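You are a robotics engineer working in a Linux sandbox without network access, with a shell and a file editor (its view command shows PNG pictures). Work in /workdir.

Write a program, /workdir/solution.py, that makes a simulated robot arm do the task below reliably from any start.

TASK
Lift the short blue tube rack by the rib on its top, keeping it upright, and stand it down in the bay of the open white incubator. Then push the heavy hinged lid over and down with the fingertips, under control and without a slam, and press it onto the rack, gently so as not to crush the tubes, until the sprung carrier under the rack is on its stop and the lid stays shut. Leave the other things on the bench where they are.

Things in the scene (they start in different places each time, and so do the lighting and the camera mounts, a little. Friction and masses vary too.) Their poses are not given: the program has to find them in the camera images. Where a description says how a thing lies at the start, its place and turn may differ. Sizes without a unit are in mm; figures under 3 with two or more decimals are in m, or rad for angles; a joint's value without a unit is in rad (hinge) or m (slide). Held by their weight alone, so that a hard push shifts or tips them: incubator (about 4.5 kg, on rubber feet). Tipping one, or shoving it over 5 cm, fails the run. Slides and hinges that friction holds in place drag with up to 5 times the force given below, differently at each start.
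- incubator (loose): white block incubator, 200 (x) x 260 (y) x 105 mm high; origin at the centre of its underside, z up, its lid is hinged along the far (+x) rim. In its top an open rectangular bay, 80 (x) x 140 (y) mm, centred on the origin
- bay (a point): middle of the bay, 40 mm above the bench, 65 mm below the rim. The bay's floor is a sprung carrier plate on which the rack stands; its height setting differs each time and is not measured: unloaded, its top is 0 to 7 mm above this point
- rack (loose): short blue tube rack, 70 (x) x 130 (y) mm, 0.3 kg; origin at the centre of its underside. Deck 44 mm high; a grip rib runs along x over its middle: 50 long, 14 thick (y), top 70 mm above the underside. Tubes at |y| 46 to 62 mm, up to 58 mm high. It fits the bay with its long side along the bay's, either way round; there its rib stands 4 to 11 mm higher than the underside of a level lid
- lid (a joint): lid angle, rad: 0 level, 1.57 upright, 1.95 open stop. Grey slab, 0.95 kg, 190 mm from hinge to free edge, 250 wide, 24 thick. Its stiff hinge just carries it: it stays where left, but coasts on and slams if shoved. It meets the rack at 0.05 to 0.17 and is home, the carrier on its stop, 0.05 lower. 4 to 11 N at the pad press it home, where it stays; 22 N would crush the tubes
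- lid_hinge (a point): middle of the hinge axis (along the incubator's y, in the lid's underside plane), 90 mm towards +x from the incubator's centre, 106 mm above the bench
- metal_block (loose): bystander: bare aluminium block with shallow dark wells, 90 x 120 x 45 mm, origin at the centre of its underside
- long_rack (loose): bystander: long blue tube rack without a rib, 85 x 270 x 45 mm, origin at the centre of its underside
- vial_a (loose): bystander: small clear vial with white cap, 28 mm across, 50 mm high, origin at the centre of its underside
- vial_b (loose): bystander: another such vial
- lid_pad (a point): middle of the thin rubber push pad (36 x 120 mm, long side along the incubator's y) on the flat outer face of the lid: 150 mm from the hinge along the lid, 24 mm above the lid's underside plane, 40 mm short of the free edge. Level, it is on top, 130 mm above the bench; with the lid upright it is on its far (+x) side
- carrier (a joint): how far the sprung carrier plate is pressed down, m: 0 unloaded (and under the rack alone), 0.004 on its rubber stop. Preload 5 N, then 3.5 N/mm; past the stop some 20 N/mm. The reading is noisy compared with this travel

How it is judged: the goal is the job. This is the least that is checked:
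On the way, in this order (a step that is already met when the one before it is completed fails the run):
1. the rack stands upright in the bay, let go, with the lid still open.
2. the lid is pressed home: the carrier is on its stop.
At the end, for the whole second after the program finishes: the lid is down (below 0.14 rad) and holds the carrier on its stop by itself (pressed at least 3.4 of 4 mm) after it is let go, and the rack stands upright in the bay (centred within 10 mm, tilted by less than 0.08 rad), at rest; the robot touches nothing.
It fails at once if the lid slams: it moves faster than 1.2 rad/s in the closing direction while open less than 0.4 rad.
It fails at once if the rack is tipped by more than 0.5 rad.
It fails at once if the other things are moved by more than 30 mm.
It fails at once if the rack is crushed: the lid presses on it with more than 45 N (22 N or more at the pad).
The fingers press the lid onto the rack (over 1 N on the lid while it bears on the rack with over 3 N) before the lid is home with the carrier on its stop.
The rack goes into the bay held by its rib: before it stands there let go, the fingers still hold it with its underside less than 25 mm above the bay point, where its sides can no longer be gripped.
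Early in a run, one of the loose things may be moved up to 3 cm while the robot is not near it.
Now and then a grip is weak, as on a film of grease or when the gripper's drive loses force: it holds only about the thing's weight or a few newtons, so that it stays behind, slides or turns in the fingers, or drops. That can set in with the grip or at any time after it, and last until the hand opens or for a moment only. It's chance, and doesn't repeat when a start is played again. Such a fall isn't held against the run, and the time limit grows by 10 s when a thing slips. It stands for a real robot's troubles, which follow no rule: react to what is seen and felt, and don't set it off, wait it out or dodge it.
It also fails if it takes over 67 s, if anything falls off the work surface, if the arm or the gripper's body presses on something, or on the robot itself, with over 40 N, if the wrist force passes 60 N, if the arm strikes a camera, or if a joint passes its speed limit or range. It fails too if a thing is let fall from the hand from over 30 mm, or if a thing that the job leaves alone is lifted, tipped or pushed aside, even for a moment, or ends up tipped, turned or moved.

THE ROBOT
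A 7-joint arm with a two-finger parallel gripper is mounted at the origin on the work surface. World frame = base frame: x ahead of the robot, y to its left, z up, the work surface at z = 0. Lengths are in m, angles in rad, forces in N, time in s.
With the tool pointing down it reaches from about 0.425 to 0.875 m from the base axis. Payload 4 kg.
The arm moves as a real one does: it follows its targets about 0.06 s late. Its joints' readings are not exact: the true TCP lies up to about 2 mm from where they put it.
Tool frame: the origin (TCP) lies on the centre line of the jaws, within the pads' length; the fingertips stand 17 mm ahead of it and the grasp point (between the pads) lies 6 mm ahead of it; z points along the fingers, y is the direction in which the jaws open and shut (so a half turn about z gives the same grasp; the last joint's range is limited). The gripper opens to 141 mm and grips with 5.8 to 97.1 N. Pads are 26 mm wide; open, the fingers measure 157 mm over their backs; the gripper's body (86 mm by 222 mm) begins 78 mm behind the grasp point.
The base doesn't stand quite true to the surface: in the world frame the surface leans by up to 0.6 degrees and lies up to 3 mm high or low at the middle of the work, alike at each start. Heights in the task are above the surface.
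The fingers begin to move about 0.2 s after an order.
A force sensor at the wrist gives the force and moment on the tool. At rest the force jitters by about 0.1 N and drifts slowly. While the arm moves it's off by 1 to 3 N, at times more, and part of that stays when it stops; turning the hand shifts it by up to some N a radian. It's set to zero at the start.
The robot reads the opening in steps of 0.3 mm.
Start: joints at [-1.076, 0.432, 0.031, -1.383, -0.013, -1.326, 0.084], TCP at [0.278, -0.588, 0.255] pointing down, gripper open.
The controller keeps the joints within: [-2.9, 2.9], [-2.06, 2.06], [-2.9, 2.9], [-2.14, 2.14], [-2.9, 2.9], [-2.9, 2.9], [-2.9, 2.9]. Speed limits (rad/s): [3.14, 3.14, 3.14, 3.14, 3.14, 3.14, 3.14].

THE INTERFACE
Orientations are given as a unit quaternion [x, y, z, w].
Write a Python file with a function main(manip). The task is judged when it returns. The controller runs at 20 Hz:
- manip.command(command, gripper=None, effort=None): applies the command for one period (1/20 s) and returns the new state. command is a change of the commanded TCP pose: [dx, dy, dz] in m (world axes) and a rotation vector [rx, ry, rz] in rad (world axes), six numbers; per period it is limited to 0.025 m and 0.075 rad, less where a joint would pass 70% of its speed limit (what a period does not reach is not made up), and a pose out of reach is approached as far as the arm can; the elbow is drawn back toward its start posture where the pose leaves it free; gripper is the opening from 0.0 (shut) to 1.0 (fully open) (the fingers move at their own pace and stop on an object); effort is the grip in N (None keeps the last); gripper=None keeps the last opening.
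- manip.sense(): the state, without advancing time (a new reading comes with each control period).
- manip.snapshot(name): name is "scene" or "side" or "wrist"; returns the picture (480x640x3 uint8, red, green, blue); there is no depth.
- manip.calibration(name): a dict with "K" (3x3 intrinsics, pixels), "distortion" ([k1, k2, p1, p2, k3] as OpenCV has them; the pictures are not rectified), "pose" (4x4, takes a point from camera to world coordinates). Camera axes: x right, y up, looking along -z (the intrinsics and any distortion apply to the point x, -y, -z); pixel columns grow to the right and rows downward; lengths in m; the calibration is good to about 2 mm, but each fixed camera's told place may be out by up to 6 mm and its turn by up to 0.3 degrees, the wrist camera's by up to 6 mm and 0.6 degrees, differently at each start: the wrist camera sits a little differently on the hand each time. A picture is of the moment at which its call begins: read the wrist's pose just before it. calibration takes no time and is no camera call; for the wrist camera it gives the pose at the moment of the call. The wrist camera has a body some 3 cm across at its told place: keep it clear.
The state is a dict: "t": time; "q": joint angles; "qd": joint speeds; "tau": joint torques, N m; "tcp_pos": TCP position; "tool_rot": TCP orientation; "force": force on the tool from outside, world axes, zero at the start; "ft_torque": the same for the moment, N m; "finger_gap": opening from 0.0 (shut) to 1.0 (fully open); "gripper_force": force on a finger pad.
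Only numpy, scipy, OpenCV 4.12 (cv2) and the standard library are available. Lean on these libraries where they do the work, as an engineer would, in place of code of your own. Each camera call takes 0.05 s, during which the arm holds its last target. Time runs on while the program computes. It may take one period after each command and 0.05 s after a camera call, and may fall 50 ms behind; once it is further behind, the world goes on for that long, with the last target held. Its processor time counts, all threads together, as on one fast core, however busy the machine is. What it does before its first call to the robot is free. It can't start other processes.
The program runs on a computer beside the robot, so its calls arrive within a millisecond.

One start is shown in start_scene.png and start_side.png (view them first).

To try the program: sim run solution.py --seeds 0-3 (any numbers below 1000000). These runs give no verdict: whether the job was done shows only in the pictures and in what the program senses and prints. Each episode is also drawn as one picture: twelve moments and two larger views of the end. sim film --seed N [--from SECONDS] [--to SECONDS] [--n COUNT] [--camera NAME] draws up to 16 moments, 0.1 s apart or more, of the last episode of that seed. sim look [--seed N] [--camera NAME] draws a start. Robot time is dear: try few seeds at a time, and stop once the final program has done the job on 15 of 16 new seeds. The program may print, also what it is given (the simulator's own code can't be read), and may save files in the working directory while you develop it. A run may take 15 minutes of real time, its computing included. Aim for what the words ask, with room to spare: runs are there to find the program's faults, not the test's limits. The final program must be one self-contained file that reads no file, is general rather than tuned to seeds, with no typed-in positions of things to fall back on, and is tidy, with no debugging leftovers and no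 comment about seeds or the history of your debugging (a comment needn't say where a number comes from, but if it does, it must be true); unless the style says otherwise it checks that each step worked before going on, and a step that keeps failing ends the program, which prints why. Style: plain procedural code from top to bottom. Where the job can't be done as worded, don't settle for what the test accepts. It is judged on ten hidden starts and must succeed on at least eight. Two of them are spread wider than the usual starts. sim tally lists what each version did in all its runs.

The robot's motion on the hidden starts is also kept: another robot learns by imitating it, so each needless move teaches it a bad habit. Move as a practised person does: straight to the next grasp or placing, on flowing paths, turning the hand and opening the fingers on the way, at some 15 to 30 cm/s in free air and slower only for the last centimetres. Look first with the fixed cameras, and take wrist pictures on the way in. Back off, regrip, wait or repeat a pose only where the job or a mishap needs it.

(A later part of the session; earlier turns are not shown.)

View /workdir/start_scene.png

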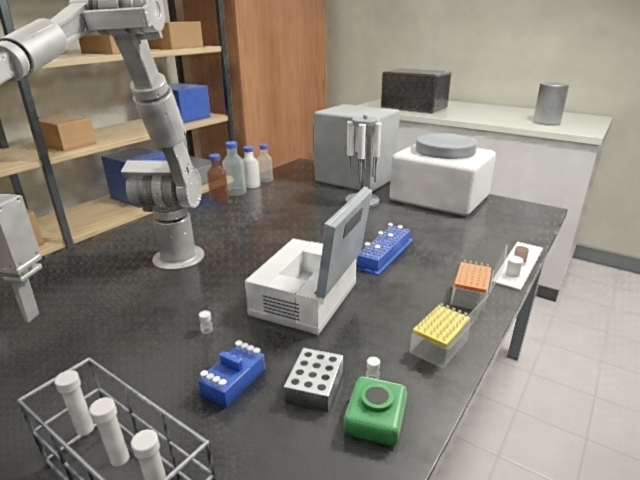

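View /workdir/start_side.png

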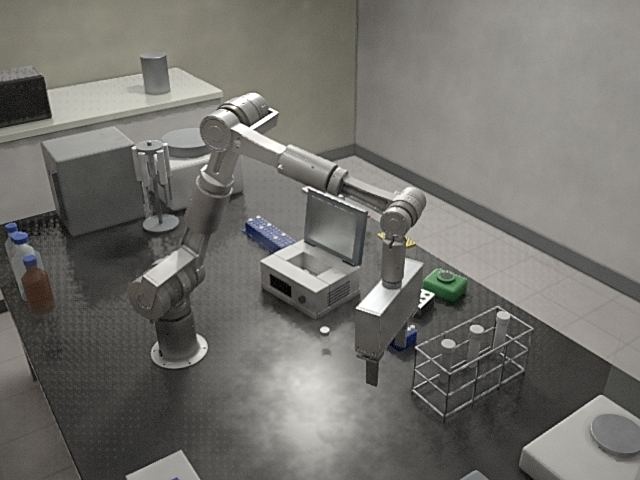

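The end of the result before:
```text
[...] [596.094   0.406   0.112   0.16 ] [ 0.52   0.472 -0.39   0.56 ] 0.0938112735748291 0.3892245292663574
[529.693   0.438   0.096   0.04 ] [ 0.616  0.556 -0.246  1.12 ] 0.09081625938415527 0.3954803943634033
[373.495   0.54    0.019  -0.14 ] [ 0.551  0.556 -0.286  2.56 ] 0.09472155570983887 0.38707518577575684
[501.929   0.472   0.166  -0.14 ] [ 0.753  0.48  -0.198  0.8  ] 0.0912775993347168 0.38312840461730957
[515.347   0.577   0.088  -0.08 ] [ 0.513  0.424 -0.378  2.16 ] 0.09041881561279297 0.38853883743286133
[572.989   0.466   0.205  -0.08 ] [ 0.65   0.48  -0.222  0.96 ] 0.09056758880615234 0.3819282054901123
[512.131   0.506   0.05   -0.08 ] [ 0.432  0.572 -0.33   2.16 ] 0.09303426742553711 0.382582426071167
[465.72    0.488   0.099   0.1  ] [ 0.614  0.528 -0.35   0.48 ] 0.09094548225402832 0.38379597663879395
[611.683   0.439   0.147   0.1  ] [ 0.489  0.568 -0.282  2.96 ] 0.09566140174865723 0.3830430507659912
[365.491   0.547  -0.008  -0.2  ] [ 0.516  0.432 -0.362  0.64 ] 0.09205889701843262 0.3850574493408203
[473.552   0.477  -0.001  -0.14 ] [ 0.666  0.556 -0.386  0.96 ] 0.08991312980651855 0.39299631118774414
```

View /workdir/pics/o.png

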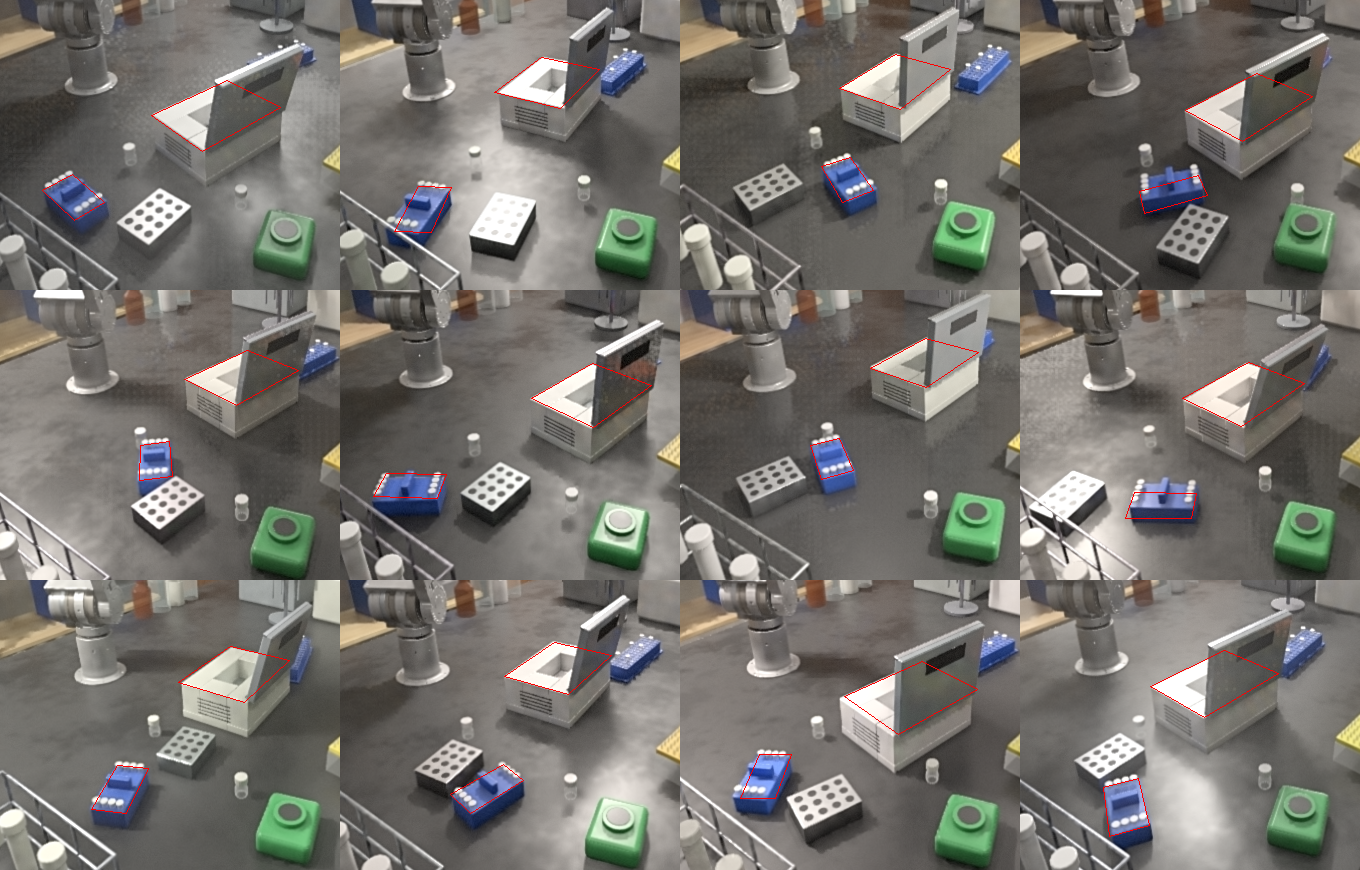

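```bash
cd /workdir; (cat per.py; cat <<'E'
import pickle,time
def main(manip):
    log=[];shots=[]
    V=[mkview(manip.calibration(n),manip.snapshot(n)) for n in('scene','side')]
    inc=np.array(coarse_inc(V)[1:]);rk=np.array(coarse_rack(V[0])[1:]);print(inc,rk)
    s=manip.sense();C=[s['tcp_pos'].copy(),Rotation.from_quat(s['tool_rot'])]
    def down(yaw,t=0): return Rotation.from_euler('z',yaw)*Rotation.from_euler('y',t)*Rotation.from_euler('x',np.pi)
    def go(p,r,T,g=None):
        p=np.array(p);p0,r0=C;n=int(T*20);rv=(r*r0.inv()).as_rotvec()
        for i in range(1,n+5):
            u=min(1,i/n);u=u*u*(3-2*u);q=p0+(p-p0)*u;rr=Rotation.from_rotvec(rv*u)*r0
            s=manip.command(np.r_[q-C[0],(rr*C[1].inv()).as_rotvec()],g,40);C[:]=q,rr;log.append((s,q,rr.as_quat()))
    def shot():
        s=manip.sense();shots.append((s,manip.calibration('wrist'),manip.snapshot('wrist')))
    az=np.arctan2(rk[1],rk[0]);yaw=(rk[2]-az+np.pi/2)%np.pi-np.pi/2+az
    shot()
    go([rk[0],rk[1],.23],down(yaw),2,.32);shot()
    go([rk[0],rk[1],.15],down(yaw),1);shot()
    go([rk[0],rk[1],.105],down(yaw),1);shot()
    go([rk[0],rk[1],.22],down(yaw),1)
    c,si=np.cos(inc[2]),np.sin(inc[2])
    go([inc[0]+.2*si,inc[1]-.2*c,.22],down(inc[2]),2,.1);shot()
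    go([inc[0]+.1*si,inc[1]-.1*c,.22],down(inc[2]),1);shot()
    go([inc[0],inc[1],.22],down(inc[2]),1);shot()
    go([inc[0],inc[1],.42],down(inc[2]),1.5,0);shot()
    go([.68,inc[1],.42],down(inc[2],.5),2);shot()
    go([.55,-.2,.42],down(-1,.3),2)
    go([.55,-.2,.42],down(0,0)*Rotation.from_euler('x',.5),2)
    go([.33,-.15,.3],down(0,.4),2)
    go([.33,-.15,.3],down(0,0),2)
    pickle.dump((log,shots,V,inc,rk),open('/workdir/data/ex0.pkl','wb'))
E
) > ex.py; sim run ex.py --seeds 0; cat > t2.py <<'E'
import pickle,cv2,numpy as np
log,shots,V,inc,rk=pickle.load(open('data/ex0.pkl','rb'))
I=[s[2][:,:,::-1] for s in shots]
cv2.imwrite('pics/o.png',np.vstack([np.hstack(I[i:i+3]) for i in range(0,9,3)]))
np.set_printoptions(precision=3,suppress=True,linewidth=200)
for s,p,r in log[::6]: print(round(s['t'],2),s['q'],(s['tcp_pos']-p)*1000,s['force'],round(s['finger_gap'],3))
E
python3 t2.py
```

View /workdir/pics/o.png

```text
seed 0: ran (25.39 s, 0.44 s of it while the program computed)
  peaks (forces smoothed over 0.04 s; joint_speed as a share of its limit): {'wrist_N': 3.96, 'joint_speed': 0.7}
  printed:
    [ 0.52151499 -0.01470047 -0.2       ] [ 0.412 -0.378  1.44 ]
seed 0 drawn, picture: /workdir/pics/film_13_0.png
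1 run
0.64 [-1.079  0.432  0.034 -1.388 -0.013 -1.324  0.086] [-0.249 -0.383  0.041] [-0.124  0.028  0.173] 1.0
0.94 [-1.053  0.419  0.026 -1.407 -0.013 -1.316  0.137] [-3.308 -6.001  2.776] [-0.74  -1.308 -0.393] 0.89
1.24 [-0.987  0.387  0.012 -1.463 -0.007 -1.291  0.277] [-4.268 -8.26   3.246] [-0.692  0.352 -0.129] 0.589
1.54 [-0.897  0.35  -0.002 -1.528 -0.002 -1.263  0.474] [-4.735 -9.242  3.529] [-0.066  0.693 -0.102] 0.328
1.84 [-0.8    0.318 -0.011 -1.585  0.    -1.237  0.689] [-4.308 -8.736  3.61 ] [ 0.564 -0.104 -0.22 ] 0.32
2.14 [-0.708  0.297 -0.014 -1.626  0.    -1.218  0.884] [-1.047 -4.875  3.463] [-0.133  0.595  0.257] 0.32
2.44 [-0.649  0.287 -0.014 -1.646  0.001 -1.208  1.014] [ 1.75  -0.561  3.086] [ 0.65   0.722 -0.581] 0.32
2.74 [-0.639  0.285 -0.018 -1.65   0.001 -1.205  1.042] [ 1.282 -0.163  2.632] [ 0.605 -0.173 -0.534] 0.32
3.09 [-0.642  0.288 -0.02  -1.661  0.003 -1.187  1.041] [-0.163 -2.282  8.956] [0.722 0.678 0.923] 0.32
3.39 [-0.639  0.318 -0.024 -1.704  0.005 -1.119  1.039] [-0.426 -2.039  8.72 ] [ 0.2   -0.507  0.376] 0.32
3.69 [-0.636  0.348 -0.027 -1.743  0.007 -1.051  1.037] [-0.068 -1.499  5.586] [ 0.583 -0.617 -0.357] 0.32
3.99 [-0.633  0.357 -0.03  -1.752  0.009 -1.032  1.036] [ 0.494 -1.097  2.082] [ 0.664  0.075 -0.017] 0.32
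4.34 [-0.631  0.362 -0.031 -1.756  0.01  -1.023  1.035] [ 0.883 -1.228  5.015] [ 0.369 -0.449  0.023] 0.32
4.64 [-0.63   0.382 -0.033 -1.775  0.011 -0.985  1.033] [ 0.583 -1.018  5.605] [ 1.198 -0.275  0.015] 0.32
4.94 [-0.629  0.402 -0.035 -1.793  0.013 -0.947  1.032] [ 0.509 -0.972  4.112] [ 1.038 -0.145  0.249] 0.32
5.24 [-0.628  0.408 -0.036 -1.797  0.014 -0.936  1.031] [ 0.515 -1.023  2.166] [ 0.465 -0.383  0.09 ] 0.32
5.59 [-0.627  0.399 -0.038 -1.79   0.015 -0.965  1.031] [-2.835  1.728 -8.174] [-1.477  1.238 -0.055] 0.32
5.89 [-0.626  0.348 -0.038 -1.738  0.014 -1.056  1.031] [ 0.958 -0.367 -8.426] [ 0.413 -1.21   0.651] 0.32
6.19 [-0.626  0.307 -0.039 -1.679  0.011 -1.155  1.034] [ 0.767 -0.841 -4.105] [ 0.335 -0.752  0.476] 0.32
6.49 [-0.626  0.297 -0.037 -1.661  0.009 -1.183  1.035] [ 0.568 -0.86   2.035] [ 0.601 -0.178 -0.289] 0.32
6.79 [-0.626  0.292 -0.029 -1.663  0.005 -1.183  1.005] [ 0.162 -5.442  3.747] [ 0.678 -1.406  0.046] 0.299
7.09 [-0.613  0.273  0.006 -1.687 -0.005 -1.18   0.864] [-1.438 -7.564  3.787] [-0.255  0.052  0.535] 0.102
7.39 [-0.589  0.248  0.055 -1.719 -0.017 -1.173  0.647] [-1.808 -8.764  3.875] [-0.519  0.373  1.698] 0.1
7.69 [-0.557  0.225  0.105 -1.747 -0.028 -1.168  0.394] [-1.683 -8.754  3.947] [-1.116  0.502  0.438] 0.1
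7.99 [-0.52   0.21   0.146 -1.766 -0.035 -1.164  0.156] [-0.942 -7.269  3.988] [-2.032 -0.791 -0.226] 0.1
8.29 [-0.48   0.204  0.168 -1.774 -0.038 -1.163 -0.02 ] [ 1.531 -1.895  4.025] [-0.152  0.094 -0.431] 0.1
8.59 [-0.455  0.203  0.164 -1.775 -0.038 -1.161 -0.09 ] [2.577 1.117 3.819] [-0.865  0.032 -0.255] 0.1
8.94 [-0.441  0.204  0.139 -1.775 -0.033 -1.16  -0.088] [-1.691 -7.738  3.669] [-0.975 -0.412  0.086] 0.1
9.24 [-0.374  0.199  0.138 -1.787 -0.031 -1.155 -0.026] [-0.252 -9.166  0.726] [-0.266 -0.647 -0.859] 0.1
9.54 [-0.288  0.187  0.145 -1.799 -0.03  -1.154  0.059] [ 0.603 -3.498  1.974] [-0.504  0.336 -0.803] 0.1
9.84 [-0.244  0.186  0.139 -1.801 -0.029 -1.154  0.099] [0.932 0.936 2.21 ] [-0.792  0.133  0.301] 0.1
10.19 [-0.23   0.186  0.116 -1.8   -0.026 -1.155  0.101] [-2.446 -7.877  2.621] [-0.767  0.441  0.359] 0.1
10.49 [-0.165  0.188  0.12  -1.797 -0.026 -1.157  0.165] [-1.941 -9.069  2.428] [-0.804 -1.515 -0.028] 0.1
10.79 [-0.083  0.195  0.131 -1.79  -0.028 -1.155  0.25 ] [ 0.311 -3.213  2.2  ] [-2.134 -1.314  0.187] 0.1
11.09 [-0.042  0.201  0.128 -1.781 -0.03  -1.156  0.29 ] [1.809 1.23  2.234] [-0.869  0.352  0.05 ] 0.1
11.44 [-0.029  0.203  0.106 -1.774 -0.026 -1.165  0.286] [ 0.413 -2.341 -1.466] [-1.163 -0.753 -1.167] 0.1
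11.74 [-0.017  0.184  0.092 -1.722 -0.02  -1.237  0.28 ] [ 0.714 -1.549 -7.348] [-0.544 -1.675 -0.271] 0.004
12.04 [-0.01   0.156  0.084 -1.627 -0.015 -1.359  0.276] [ 0.907 -1.356 -8.937] [-1.297 -0.534 -0.542] 0.004
12.34 [-0.006  0.14   0.08  -1.513 -0.013 -1.488  0.273] [ 1.063 -1.368 -7.398] [-0.81   0.277  0.263] 0.004
12.64 [-0.003  0.137  0.077 -1.42  -0.013 -1.583  0.272] [ 1.052 -1.321 -2.493] [-1.344  0.053  0.867] 0.004
12.94 [ 0.003  0.137  0.07  -1.397 -0.012 -1.606  0.271] [ 0.444 -1.072  2.323] [-0.922 -0.297 -0.069] 0.004
13.29 [ 0.009  0.153  0.065 -1.374 -0.008 -1.626  0.269] [-3.562  0.652  4.25 ] [-1.502  0.657 -0.397] 0.004
13.59 [-0.005  0.238  0.072 -1.271  0.001 -1.702  0.264] [-3.469 -0.947  3.001] [-1.379 -0.156 -0.645] 0.004
13.89 [-0.03   0.368  0.1   -1.101  0.007 -1.837  0.265] [-4.435 -0.912  2.745] [-1.405 -0.595 -0.28 ] 0.004
14.19 [-0.053  0.528  0.148 -0.873  0.005 -2.014  0.283] [-4.341  0.239  2.322] [-1.344 -0.204  0.104] 0.004
14.49 [-0.062  0.706  0.214 -0.59  -0.021 -2.223  0.315] [-3.141  0.019  2.033] [-0.96   0.278  0.523] 0.004
14.79 [-0.044  0.92   0.336 -0.187 -0.135 -2.488  0.339] [-1.236 -6.421  1.586] [-1.504 -3.632  2.939] 0.004
15.09 [-0.107  0.93   0.905 -0.176 -0.603 -2.559  0.401] [-2.12  -1.174 -4.812] [-0.517  0.881  0.098] 0.004
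15.44 [-0.148  0.897  0.919 -0.267 -0.557 -2.524  0.444] [-2.263  1.1   -2.8  ] [-0.524 -0.52   0.659] 0.004
15.74 [-0.243  0.798  0.79  -0.479 -0.342 -2.39   0.539] [-0.224  3.835 -1.52 ] [0.561 0.068 1.052] 0.004
16.04 [-0.342  0.685  0.667 -0.675 -0.188 -2.247  0.608] [ 1.015  4.868 -0.99 ] [ 0.059 -0.668  0.863] 0.004
16.34 [-0.428  0.578  0.548 -0.833 -0.078 -2.119  0.66 ] [ 1.17   4.256 -0.516] [ 0.256 -0.618  0.268] 0.004
16.64 [-0.494  0.49   0.441 -0.951 -0.002 -2.016  0.703] [ 0.245  2.469 -0.148] [-0.335  0.177  0.766] 0.004
16.94 [-0.537  0.43   0.359 -1.029  0.047 -1.944  0.736] [-1.499  1.256 -0.026] [-0.533 -0.591 -0.017] 0.004
17.24 [-0.554  0.401  0.309 -1.065  0.071 -1.908  0.752] [-3.895 -1.342 -0.03 ] [-0.393 -0.384  0.504] 0.004
17.54 [-0.546  0.4    0.291 -1.067  0.078 -1.905  0.749] [-5.215 -2.312 -0.227] [-0.086  0.139  0.405] 0.004
17.84 [-0.547  0.394  0.284 -1.073  0.094 -1.891  0.681] [-3.253 -0.298 -0.24 ] [0.026 0.392 0.461] 0.004
18.14 [-0.574  0.375  0.288 -1.098  0.133 -1.859  0.507] [-2.562  1.805 -0.122] [-1.254 -0.102  0.604] 0.004
18.44 [-0.623  0.358  0.299 -1.125  0.189 -1.828  0.272] [-3.637 -0.676 -0.088] [-1.193  0.488  0.556] 0.004
18.74 [-0.675  0.353  0.315 -1.141  0.247 -1.813  0.024] [-4.405 -2.675 -0.408] [-0.881 -0.334  1.094] 0.004
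19.04 [-0.721  0.354  0.331 -1.146  0.3   -1.812 -0.191] [-4.921 -4.491  2.245] [-1.252 -0.539  0.583] 0.004
19.34 [-0.745  0.362  0.339 -1.146  0.333 -1.821 -0.331] [-5.579 -3.925  1.426] [-1.267 -0.6   -0.371] 0.004
19.64 [-0.746  0.369  0.337 -1.144  0.347 -1.827 -0.361] [-5.027 -1.857 -0.175] [-1.178  0.068  0.592] 0.004
19.94 [-0.733  0.366  0.321 -1.155  0.339 -1.827 -0.365] [-0.336 -3.835  0.758] [-1.002 -1.157  0.111] 0.004
20.24 [-0.696  0.318  0.291 -1.243  0.281 -1.802 -0.373] [ 2.341 -3.678  3.094] [-1.519 -0.808  0.674] 0.004
20.54 [-0.636  0.251  0.256 -1.374  0.192 -1.762 -0.369] [ 4.18  -3.44   4.424] [-1.224 -0.75   1.181] 0.004
20.84 [-0.558  0.182  0.225 -1.523  0.093 -1.714 -0.337] [ 5.004 -1.372  4.669] [-1.211 -0.312  0.807] 0.004
21.14 [-0.477  0.126  0.202 -1.664  0.    -1.671 -0.281] [ 3.683 -0.345  3.856] [-1.32   0.603  0.747] 0.004
21.44 [-0.404  0.09   0.189 -1.768 -0.065 -1.642 -0.224] [2.196 2.919 2.101] [-1.817  0.19   0.883] 0.004
21.74 [-0.367  0.08   0.162 -1.807 -0.093 -1.631 -0.198] [-4.028 -0.913 -0.134] [-1.282 -0.351  0.052] 0.004
22.04 [-0.346  0.08   0.136 -1.807 -0.094 -1.628 -0.2  ] [-5.648 -2.187 -0.188] [-1.224 -0.25   0.664] 0.004
22.34 [-0.328  0.062  0.107 -1.815 -0.086 -1.598 -0.211] [-3.855 -3.006 -0.053] [-0.815 -0.02   0.258] 0.004
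22.64 [-0.311  0.019  0.075 -1.842 -0.069 -1.543 -0.229] [-4.44  -2.352 -0.03 ] [-1.585 -0.542  0.397] 0.004
22.94 [-0.298 -0.034  0.042 -1.877 -0.05  -1.475 -0.25 ] [-4.59  -2.223 -0.043] [-1.417  0.116  0.537] 0.004
23.24 [-0.29  -0.087  0.007 -1.914 -0.031 -1.406 -0.272] [-6.016 -4.642 -0.098] [-1.597 -0.564  0.383] 0.004
23.54 [-0.275 -0.13  -0.016 -1.945 -0.015 -1.349 -0.29 ] [-4.928 -2.794 -0.095] [-1.129  0.017  0.214] 0.004
23.84 [-0.264 -0.153 -0.033 -1.963 -0.006 -1.319 -0.299] [-4.811 -2.097 -0.114] [-1.012 -0.397  0.274] 0.004
```

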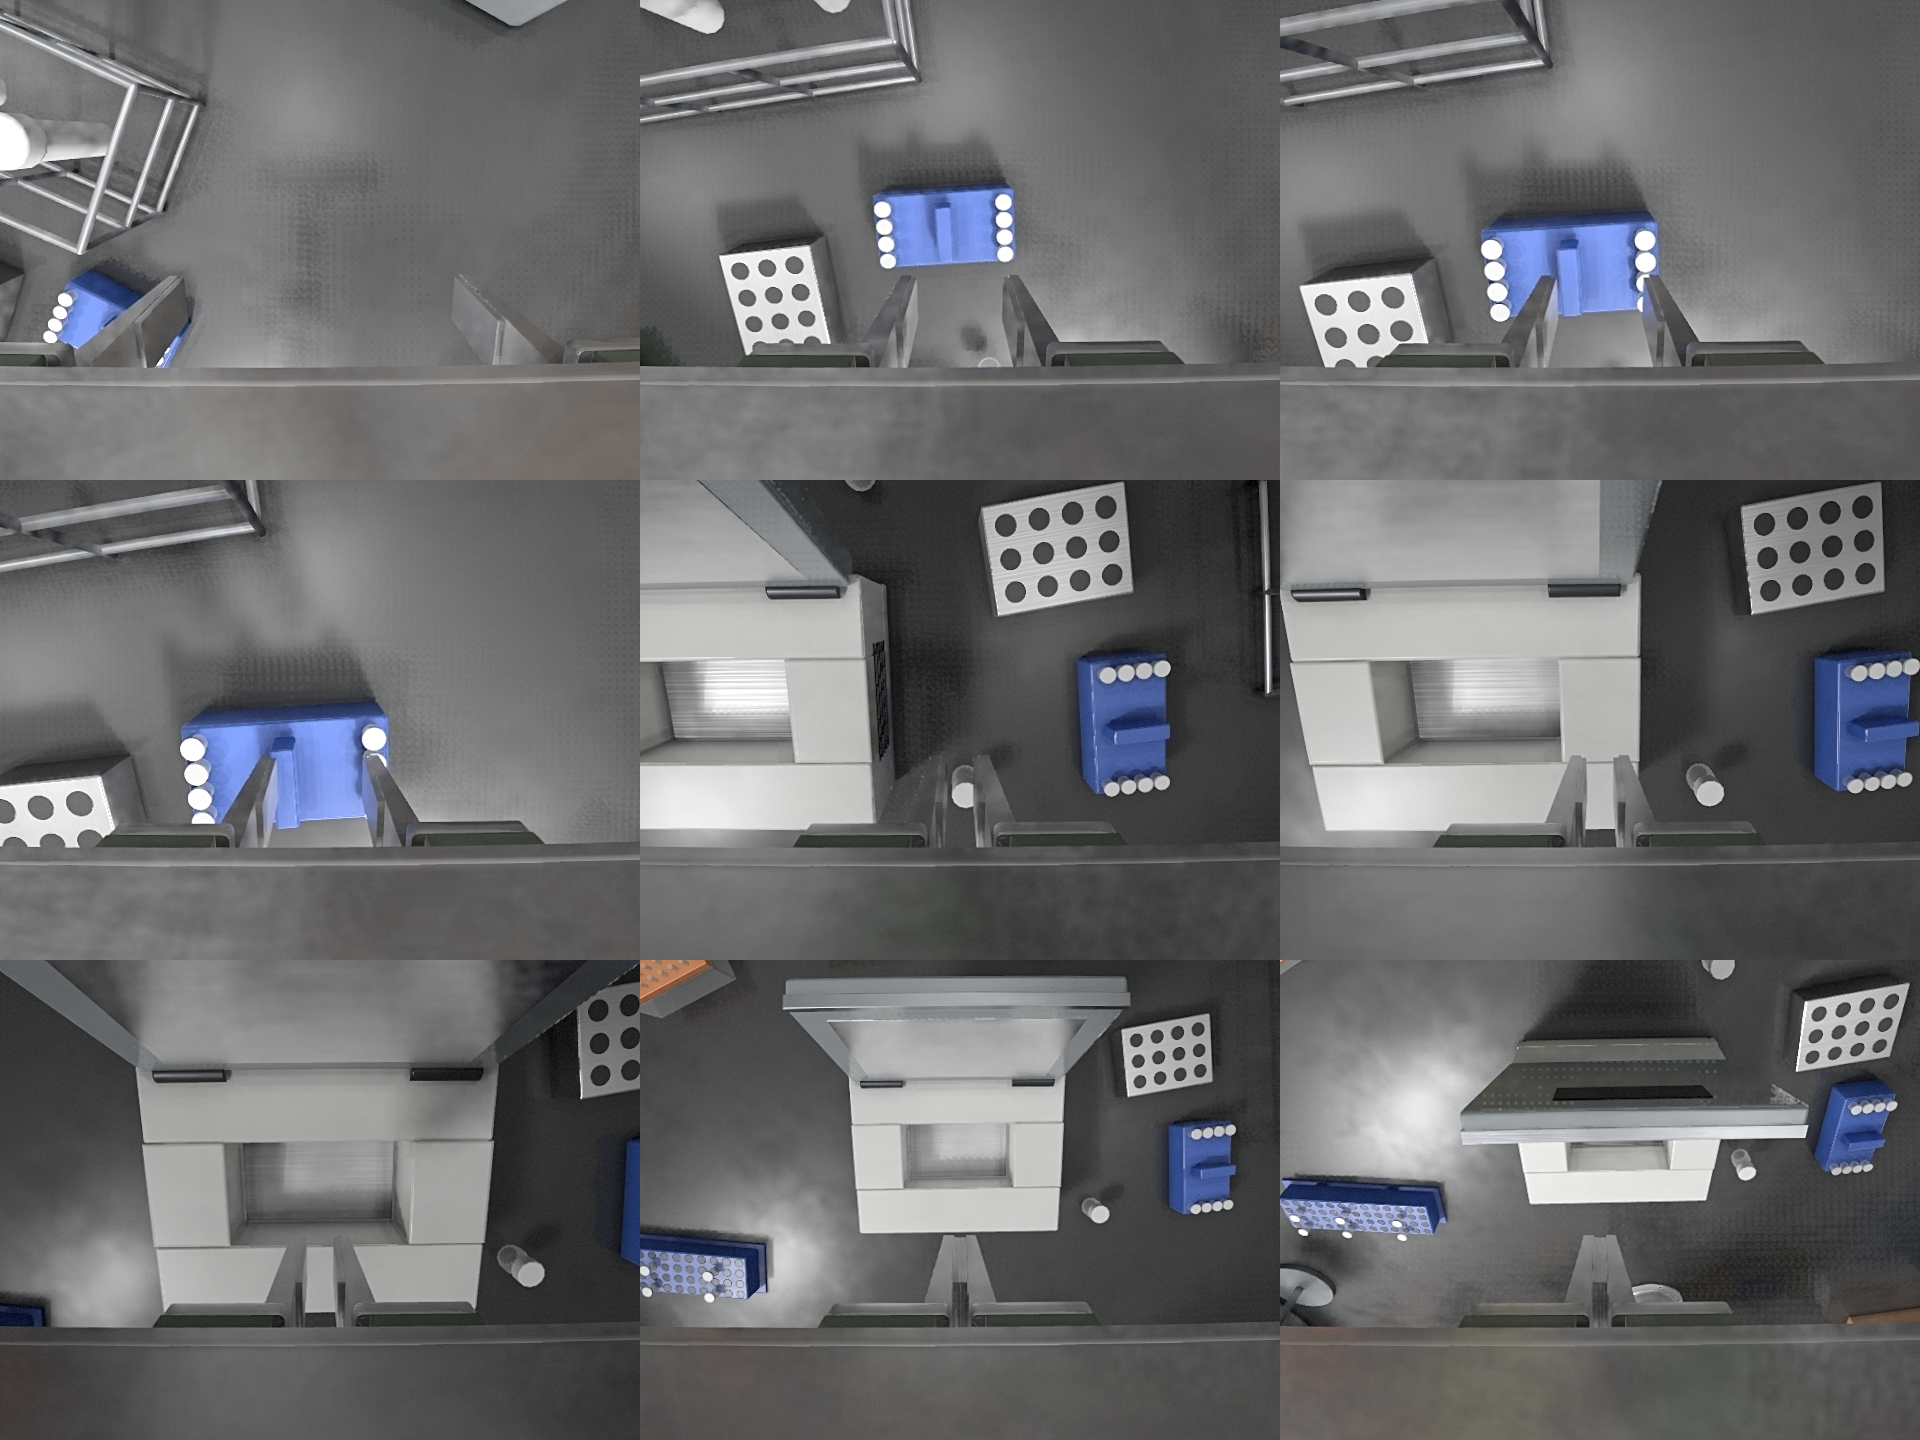

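```bash
cd /workdir; cat > kin.py <<'E'
import pickle,numpy as np
from scipy.optimize import least_squares
from scipy.spatial.transform import Rotation as R
np.set_printoptions(precision=4,suppress=True,linewidth=200)
def fk(x,Q):
    Q=np.atleast_2d(Q);n=len(Q);p=np.zeros((n,3));r=R.identity(n)
    offs=[[0,0,x[0]],[x[1],0,0],[0,0,0],[x[2],0,x[3]],[x[4],0,0],[0,0,x[5]],[x[6],0,0]]
    ax=np.array([[0,0,1],[0,1,0],[0,0,1],[0,-1,0],[0,0,1],[0,-1,0],[0,0,1.]])
    for i in range(7):
        p=p+r.apply(offs[i]);r=r*R.from_rotvec(Q[:,i,None]*ax[i])
    return p+r.apply([0,0,x[7]]),r
if __name__=='__main__':
    log=pickle.load(open('data/ex0.pkl','rb'))[0]
    Q=np.array([l[0]['q'] for l in log]);P=np.array([l[0]['tcp_pos'] for l in log]);RR=R.from_quat([l[0]['tool_rot'] for l in log])
    s=least_squares(lambda x:(fk(x,Q)[0]-P).ravel(),[.3,0,0,.4,0,.4,0,.3]);print(s.x,abs(s.fun).max())
    print((fk(s.x,Q)[1].inv()*RR).as_rotvec()[::60]);np.save('data/kin.npy',s.x)
    C=np.array([l[1] for l in log]);CR=R.from_quat([l[2] for l in log])
    print(((RR*CR.inv()).as_rotvec()*1000)[43::24])
    for i in list(range(84,118))+list(range(160,190)): print(i,round(log[i][0]['t'],2),(C[i]-C[i-1])*1000,(P[i]-C[i])*1000,log[i][0]['force'])
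E
python3 kin.py
```

```text
[ 0.2217  0.1508 -0.0025  0.5212  0.0298  0.3742  0.069   0.3317] 0.04975365912187209
[[ 0.     -0.     -3.1416]
 [-0.      0.      3.1416]
 [-0.      0.      3.1416]
 [-0.     -0.      3.1416]
 [-0.      0.      3.1416]
 [ 0.     -0.      3.1416]
 [-0.     -0.     -3.1416]
 [-0.     -0.      3.1416]]
[[ -3.3221   1.6088   2.0353]
 [ -2.5244   1.6663   1.3109]
 [ -2.4673   1.7128   1.3314]
 [ -2.106    1.4781   1.2042]
 [ -3.1481  -2.3355 -52.9813]
 [ -5.1528  -3.4459  -9.4282]
 [ -4.1132  -2.0265 -10.9318]
 [ -2.4066   1.1079  -0.6817]
 [ -2.007   -2.0982   0.9184]
 [ -6.093  -25.5052   2.6562]
 [ -1.4091 -11.1695   1.3862]
 [ -8.3103  -4.3789  34.9483]
 [-16.8574  -2.0548  -0.2463]
 [-26.4974   4.4993 -29.8109]
 [  7.1826 -21.2803  -5.7548]
 [ 17.7905 -29.6256   5.2916]
 [ -4.4397  -5.2896   4.4159]
 [ -4.9987  -7.8719   2.229 ]]
84 4.94 [ 0.      0.     -1.9462] [ 0.5088 -0.972   4.1125] [ 1.0376 -0.1446  0.2487]
85 4.99 [ 0.      0.     -1.4738] [ 0.5034 -0.9685  3.6389] [ 1.1347 -0.4847 -0.076 ]
86 5.04 [ 0.      0.     -0.9337] [ 0.5    -0.9648  3.1009] [ 0.3767 -0.7062 -0.4018]
87 5.09 [ 0.      0.     -0.3263] [ 0.4902 -0.9638  2.4931] [ 0.5587 -0.1413 -0.5527]
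88 5.14 [0. 0. 0.] [ 0.5065 -0.982   2.146 ] [ 0.3438 -0.2835 -0.4901]
89 5.19 [0. 0. 0.] [ 0.5521 -1.038   2.1761] [ 0.612  -0.4779  0.1105]
90 5.24 [0. 0. 0.] [ 0.5145 -1.0234  2.1656] [ 0.4652 -0.3831  0.0903]
91 5.29 [0. 0. 0.] [ 0.5101 -1.0151  2.1894] [ 0.4959 -0.3566  0.2671]
92 5.39 [0.     0.     0.8337] [ 0.502  -0.9972  1.365 ] [ 0.4804 -0.2631  0.1124]
93 5.44 [0.     0.     2.3863] [ 0.4529 -0.9797 -1.0227] [ 0.2944 -0.1846  0.3114]
94 5.49 [0.     0.     3.7662] [-0.5322 -0.1579 -4.5349] [ 0.8221 -0.6768 -0.8867]
95 5.54 [0.     0.     4.9737] [-1.9792  1.0374 -7.1648] [ 0.3871 -0.0409 -1.3594]
96 5.59 [0.     0.     6.0088] [-2.835   1.7284 -8.1735] [-1.4769  1.2383 -0.0546]
97 5.64 [0.     0.     6.8713] [-2.2066  1.2657 -8.5055] [-0.2261 -0.285  -0.7832]
98 5.69 [0.     0.     7.5612] [-1.1087  0.5643 -8.4005] [ 0.8735 -0.0465  0.6383]
99 5.74 [0.     0.     8.0788] [ 0.0895 -0.1949 -8.3264] [ 1.134  -0.7564  0.6542]
100 5.79 [0.     0.     8.4238] [ 0.8534 -0.5874 -8.3749] [ 1.2437 -1.6228  0.5669]
101 5.84 [0.     0.     8.5962] [ 0.9127 -0.4242 -8.4578] [ 1.1614 -0.922  -0.6126]
102 5.89 [0.     0.     8.5962] [ 0.9581 -0.3665 -8.4263] [ 0.413  -1.2097  0.6507]
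103 5.94 [0.     0.     8.4238] [ 0.9556 -0.4597 -8.1759] [ 1.359  -0.1347  0.3927]
104 5.99 [0.     0.     8.0787] [ 0.9739 -0.5301 -7.7475] [1.5158 0.4805 0.3036]
105 6.04 [0.     0.     7.5612] [ 0.9814 -0.6005 -7.1402] [ 1.2903 -0.4984  0.6145]
106 6.09 [0.     0.     6.8712] [ 0.9688 -0.6748 -6.3581] [1.0215 0.0546 0.3261]
107 6.14 [0.     0.     6.0088] [ 0.9399 -0.7297 -5.3811] [ 0.1374 -0.0254  0.5853]
108 6.19 [0.     0.     4.9737] [ 0.7674 -0.8412 -4.1048] [ 0.3346 -0.7523  0.4765]
109 6.24 [0.     0.     3.7662] [ 0.6457 -0.9886 -2.5735] [-0.0794 -0.1799  0.7615]
110 6.29 [0.     0.     2.3863] [ 0.5884 -1.1143 -0.8764] [-0.0334 -1.0128  1.076 ]
111 6.34 [0.     0.     0.8337] [ 0.5336 -1.2228  0.9449] [ 0.3658 -0.488   0.9578]
112 6.39 [0. 0. 0.] [ 0.5635 -1.1941  2.0381] [ 0.6333 -0.5772  0.6586]
113 6.44 [0. 0. 0.] [ 0.5341 -0.9709  2.0281] [ 0.411  -0.0875 -0.3423]
114 6.49 [0. 0. 0.] [ 0.5681 -0.8597  2.0345] [ 0.6008 -0.1784 -0.2895]
115 6.54 [0. 0. 0.] [ 0.6078 -0.831   2.0138] [ 0.462  -0.2503 -0.0176]
116 6.59 [0.1287 0.3084 0.    ] [ 0.4827 -1.1775  2.0144] [ 0.4325 -0.2021 -0.2991]
117 6.64 [0.3773 0.9044 0.    ] [ 0.2233 -2.0356  2.0687] [ 0.5096 -0.7528 -0.1606]
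160 8.84 [0.144  0.7105 0.    ] [-0.1557 -2.0717  3.8294] [-0.9631 -0.1927 -0.1536]
161 8.89 [0.4122 2.0336 0.    ] [-0.8151 -4.3477  3.7337] [-1.1065 -0.4801  0.1121]
162 8.94 [0.6506 3.2097 0.    ] [-1.6913 -7.7385  3.6688] [-0.9748 -0.4116  0.0858]
163 8.99 [0.8592 4.2388 0.    ] [ -3.0865 -11.5543   3.706 ] [-2.4546 -4.6019  1.2839]
164 9.04 [1.038  5.1208 0.    ] [ -3.8316 -11.6418   2.8693] [-1.8378 -1.5796  0.4154]
165 9.09 [1.187  5.8559 0.    ] [ -3.555  -10.6329   1.9463] [-2.0619 -1.0516  0.8175]
166 9.14 [1.3063 6.4439 0.    ] [ -2.5831 -10.184    0.9605] [-0.6495 -0.5852  0.1297]
167 9.19 [1.3957 6.885  0.    ] [-1.4183 -9.7721  0.6654] [-0.8955 -1.5224 -0.322 ]
168 9.24 [1.4553 7.179  0.    ] [-0.2522 -9.1662  0.7258] [-0.2661 -0.6465 -0.8589]
169 9.29 [1.4851 7.326  0.    ] [ 0.0373 -8.245   0.9333] [-0.7046 -0.4206 -0.6258]
170 9.34 [1.4851 7.326  0.    ] [ 0.0911 -7.4292  1.1734] [-0.5648 -0.0734 -0.115 ]
171 9.39 [1.4553 7.179  0.    ] [ 0.1433 -6.5617  1.418 ] [-1.9789 -0.4979  0.6267]
172 9.44 [1.3957 6.885  0.    ] [ 0.2564 -5.4834  1.6386] [-1.3076  0.1226  1.2676]
173 9.49 [1.3063 6.4439 0.    ] [ 0.4633 -4.0453  1.8159] [-1.8636  0.3996  0.4429]
174 9.54 [1.187  5.8559 0.    ] [ 0.6027 -3.4976  1.974 ] [-0.5036  0.3357 -0.8034]
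175 9.59 [1.038  5.1208 0.    ] [ 0.4464 -3.4349  2.0692] [-0.2313 -0.5018  0.538 ]
176 9.64 [0.8592 4.2388 0.    ] [ 0.5074 -2.7974  2.1232] [ 0.1079 -0.6065  0.3344]
177 9.69 [0.6506 3.2097 0.    ] [ 0.7016 -1.8915  2.1736] [-0.6558  0.0866  0.0124]
178 9.74 [0.4122 2.0336 0.    ] [ 1.0523 -0.5258  2.1938] [-0.981   0.7104  0.0473]
179 9.79 [0.144  0.7105 0.    ] [1.1477 0.6269 2.1946] [-1.038   0.8814 -0.0325]
180 9.84 [0. 0. 0.] [0.9316 0.9356 2.2105] [-0.7918  0.1327  0.3011]
181 9.89 [0. 0. 0.] [0.4413 0.2924 2.2351] [-1.5025 -0.451  -0.1028]
182 9.94 [0. 0. 0.] [-0.0748 -0.4468  2.2625] [-1.0697 -0.0645 -0.2478]
183 9.99 [0. 0. 0.] [-0.5359 -1.0084  2.2707] [-1.3065  0.0429 -0.1543]
184 10.09 [0.144  0.7105 0.    ] [-1.2489 -2.3576  2.2704] [-0.9545 -0.2143  0.0892]
185 10.14 [0.4122 2.0336 0.    ] [-1.8515 -4.5558  2.3552] [-1.2604  0.042  -0.2084]
186 10.19 [0.6506 3.2097 0.    ] [-2.4462 -7.8765  2.6208] [-0.7665  0.4412  0.3592]
187 10.24 [0.8592 4.2388 0.    ] [ -3.4173 -11.699    2.8599] [-2.0737 -4.145   0.5871]
188 10.29 [1.038  5.1208 0.    ] [ -4.5783 -11.8397   2.8124] [-2.7782 -0.8044  0.7498]
189 10.34 [1.187  5.8559 0.    ] [ -3.9046 -11.1802   2.6919] [-1.1293 -1.1462 -0.4984]
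```

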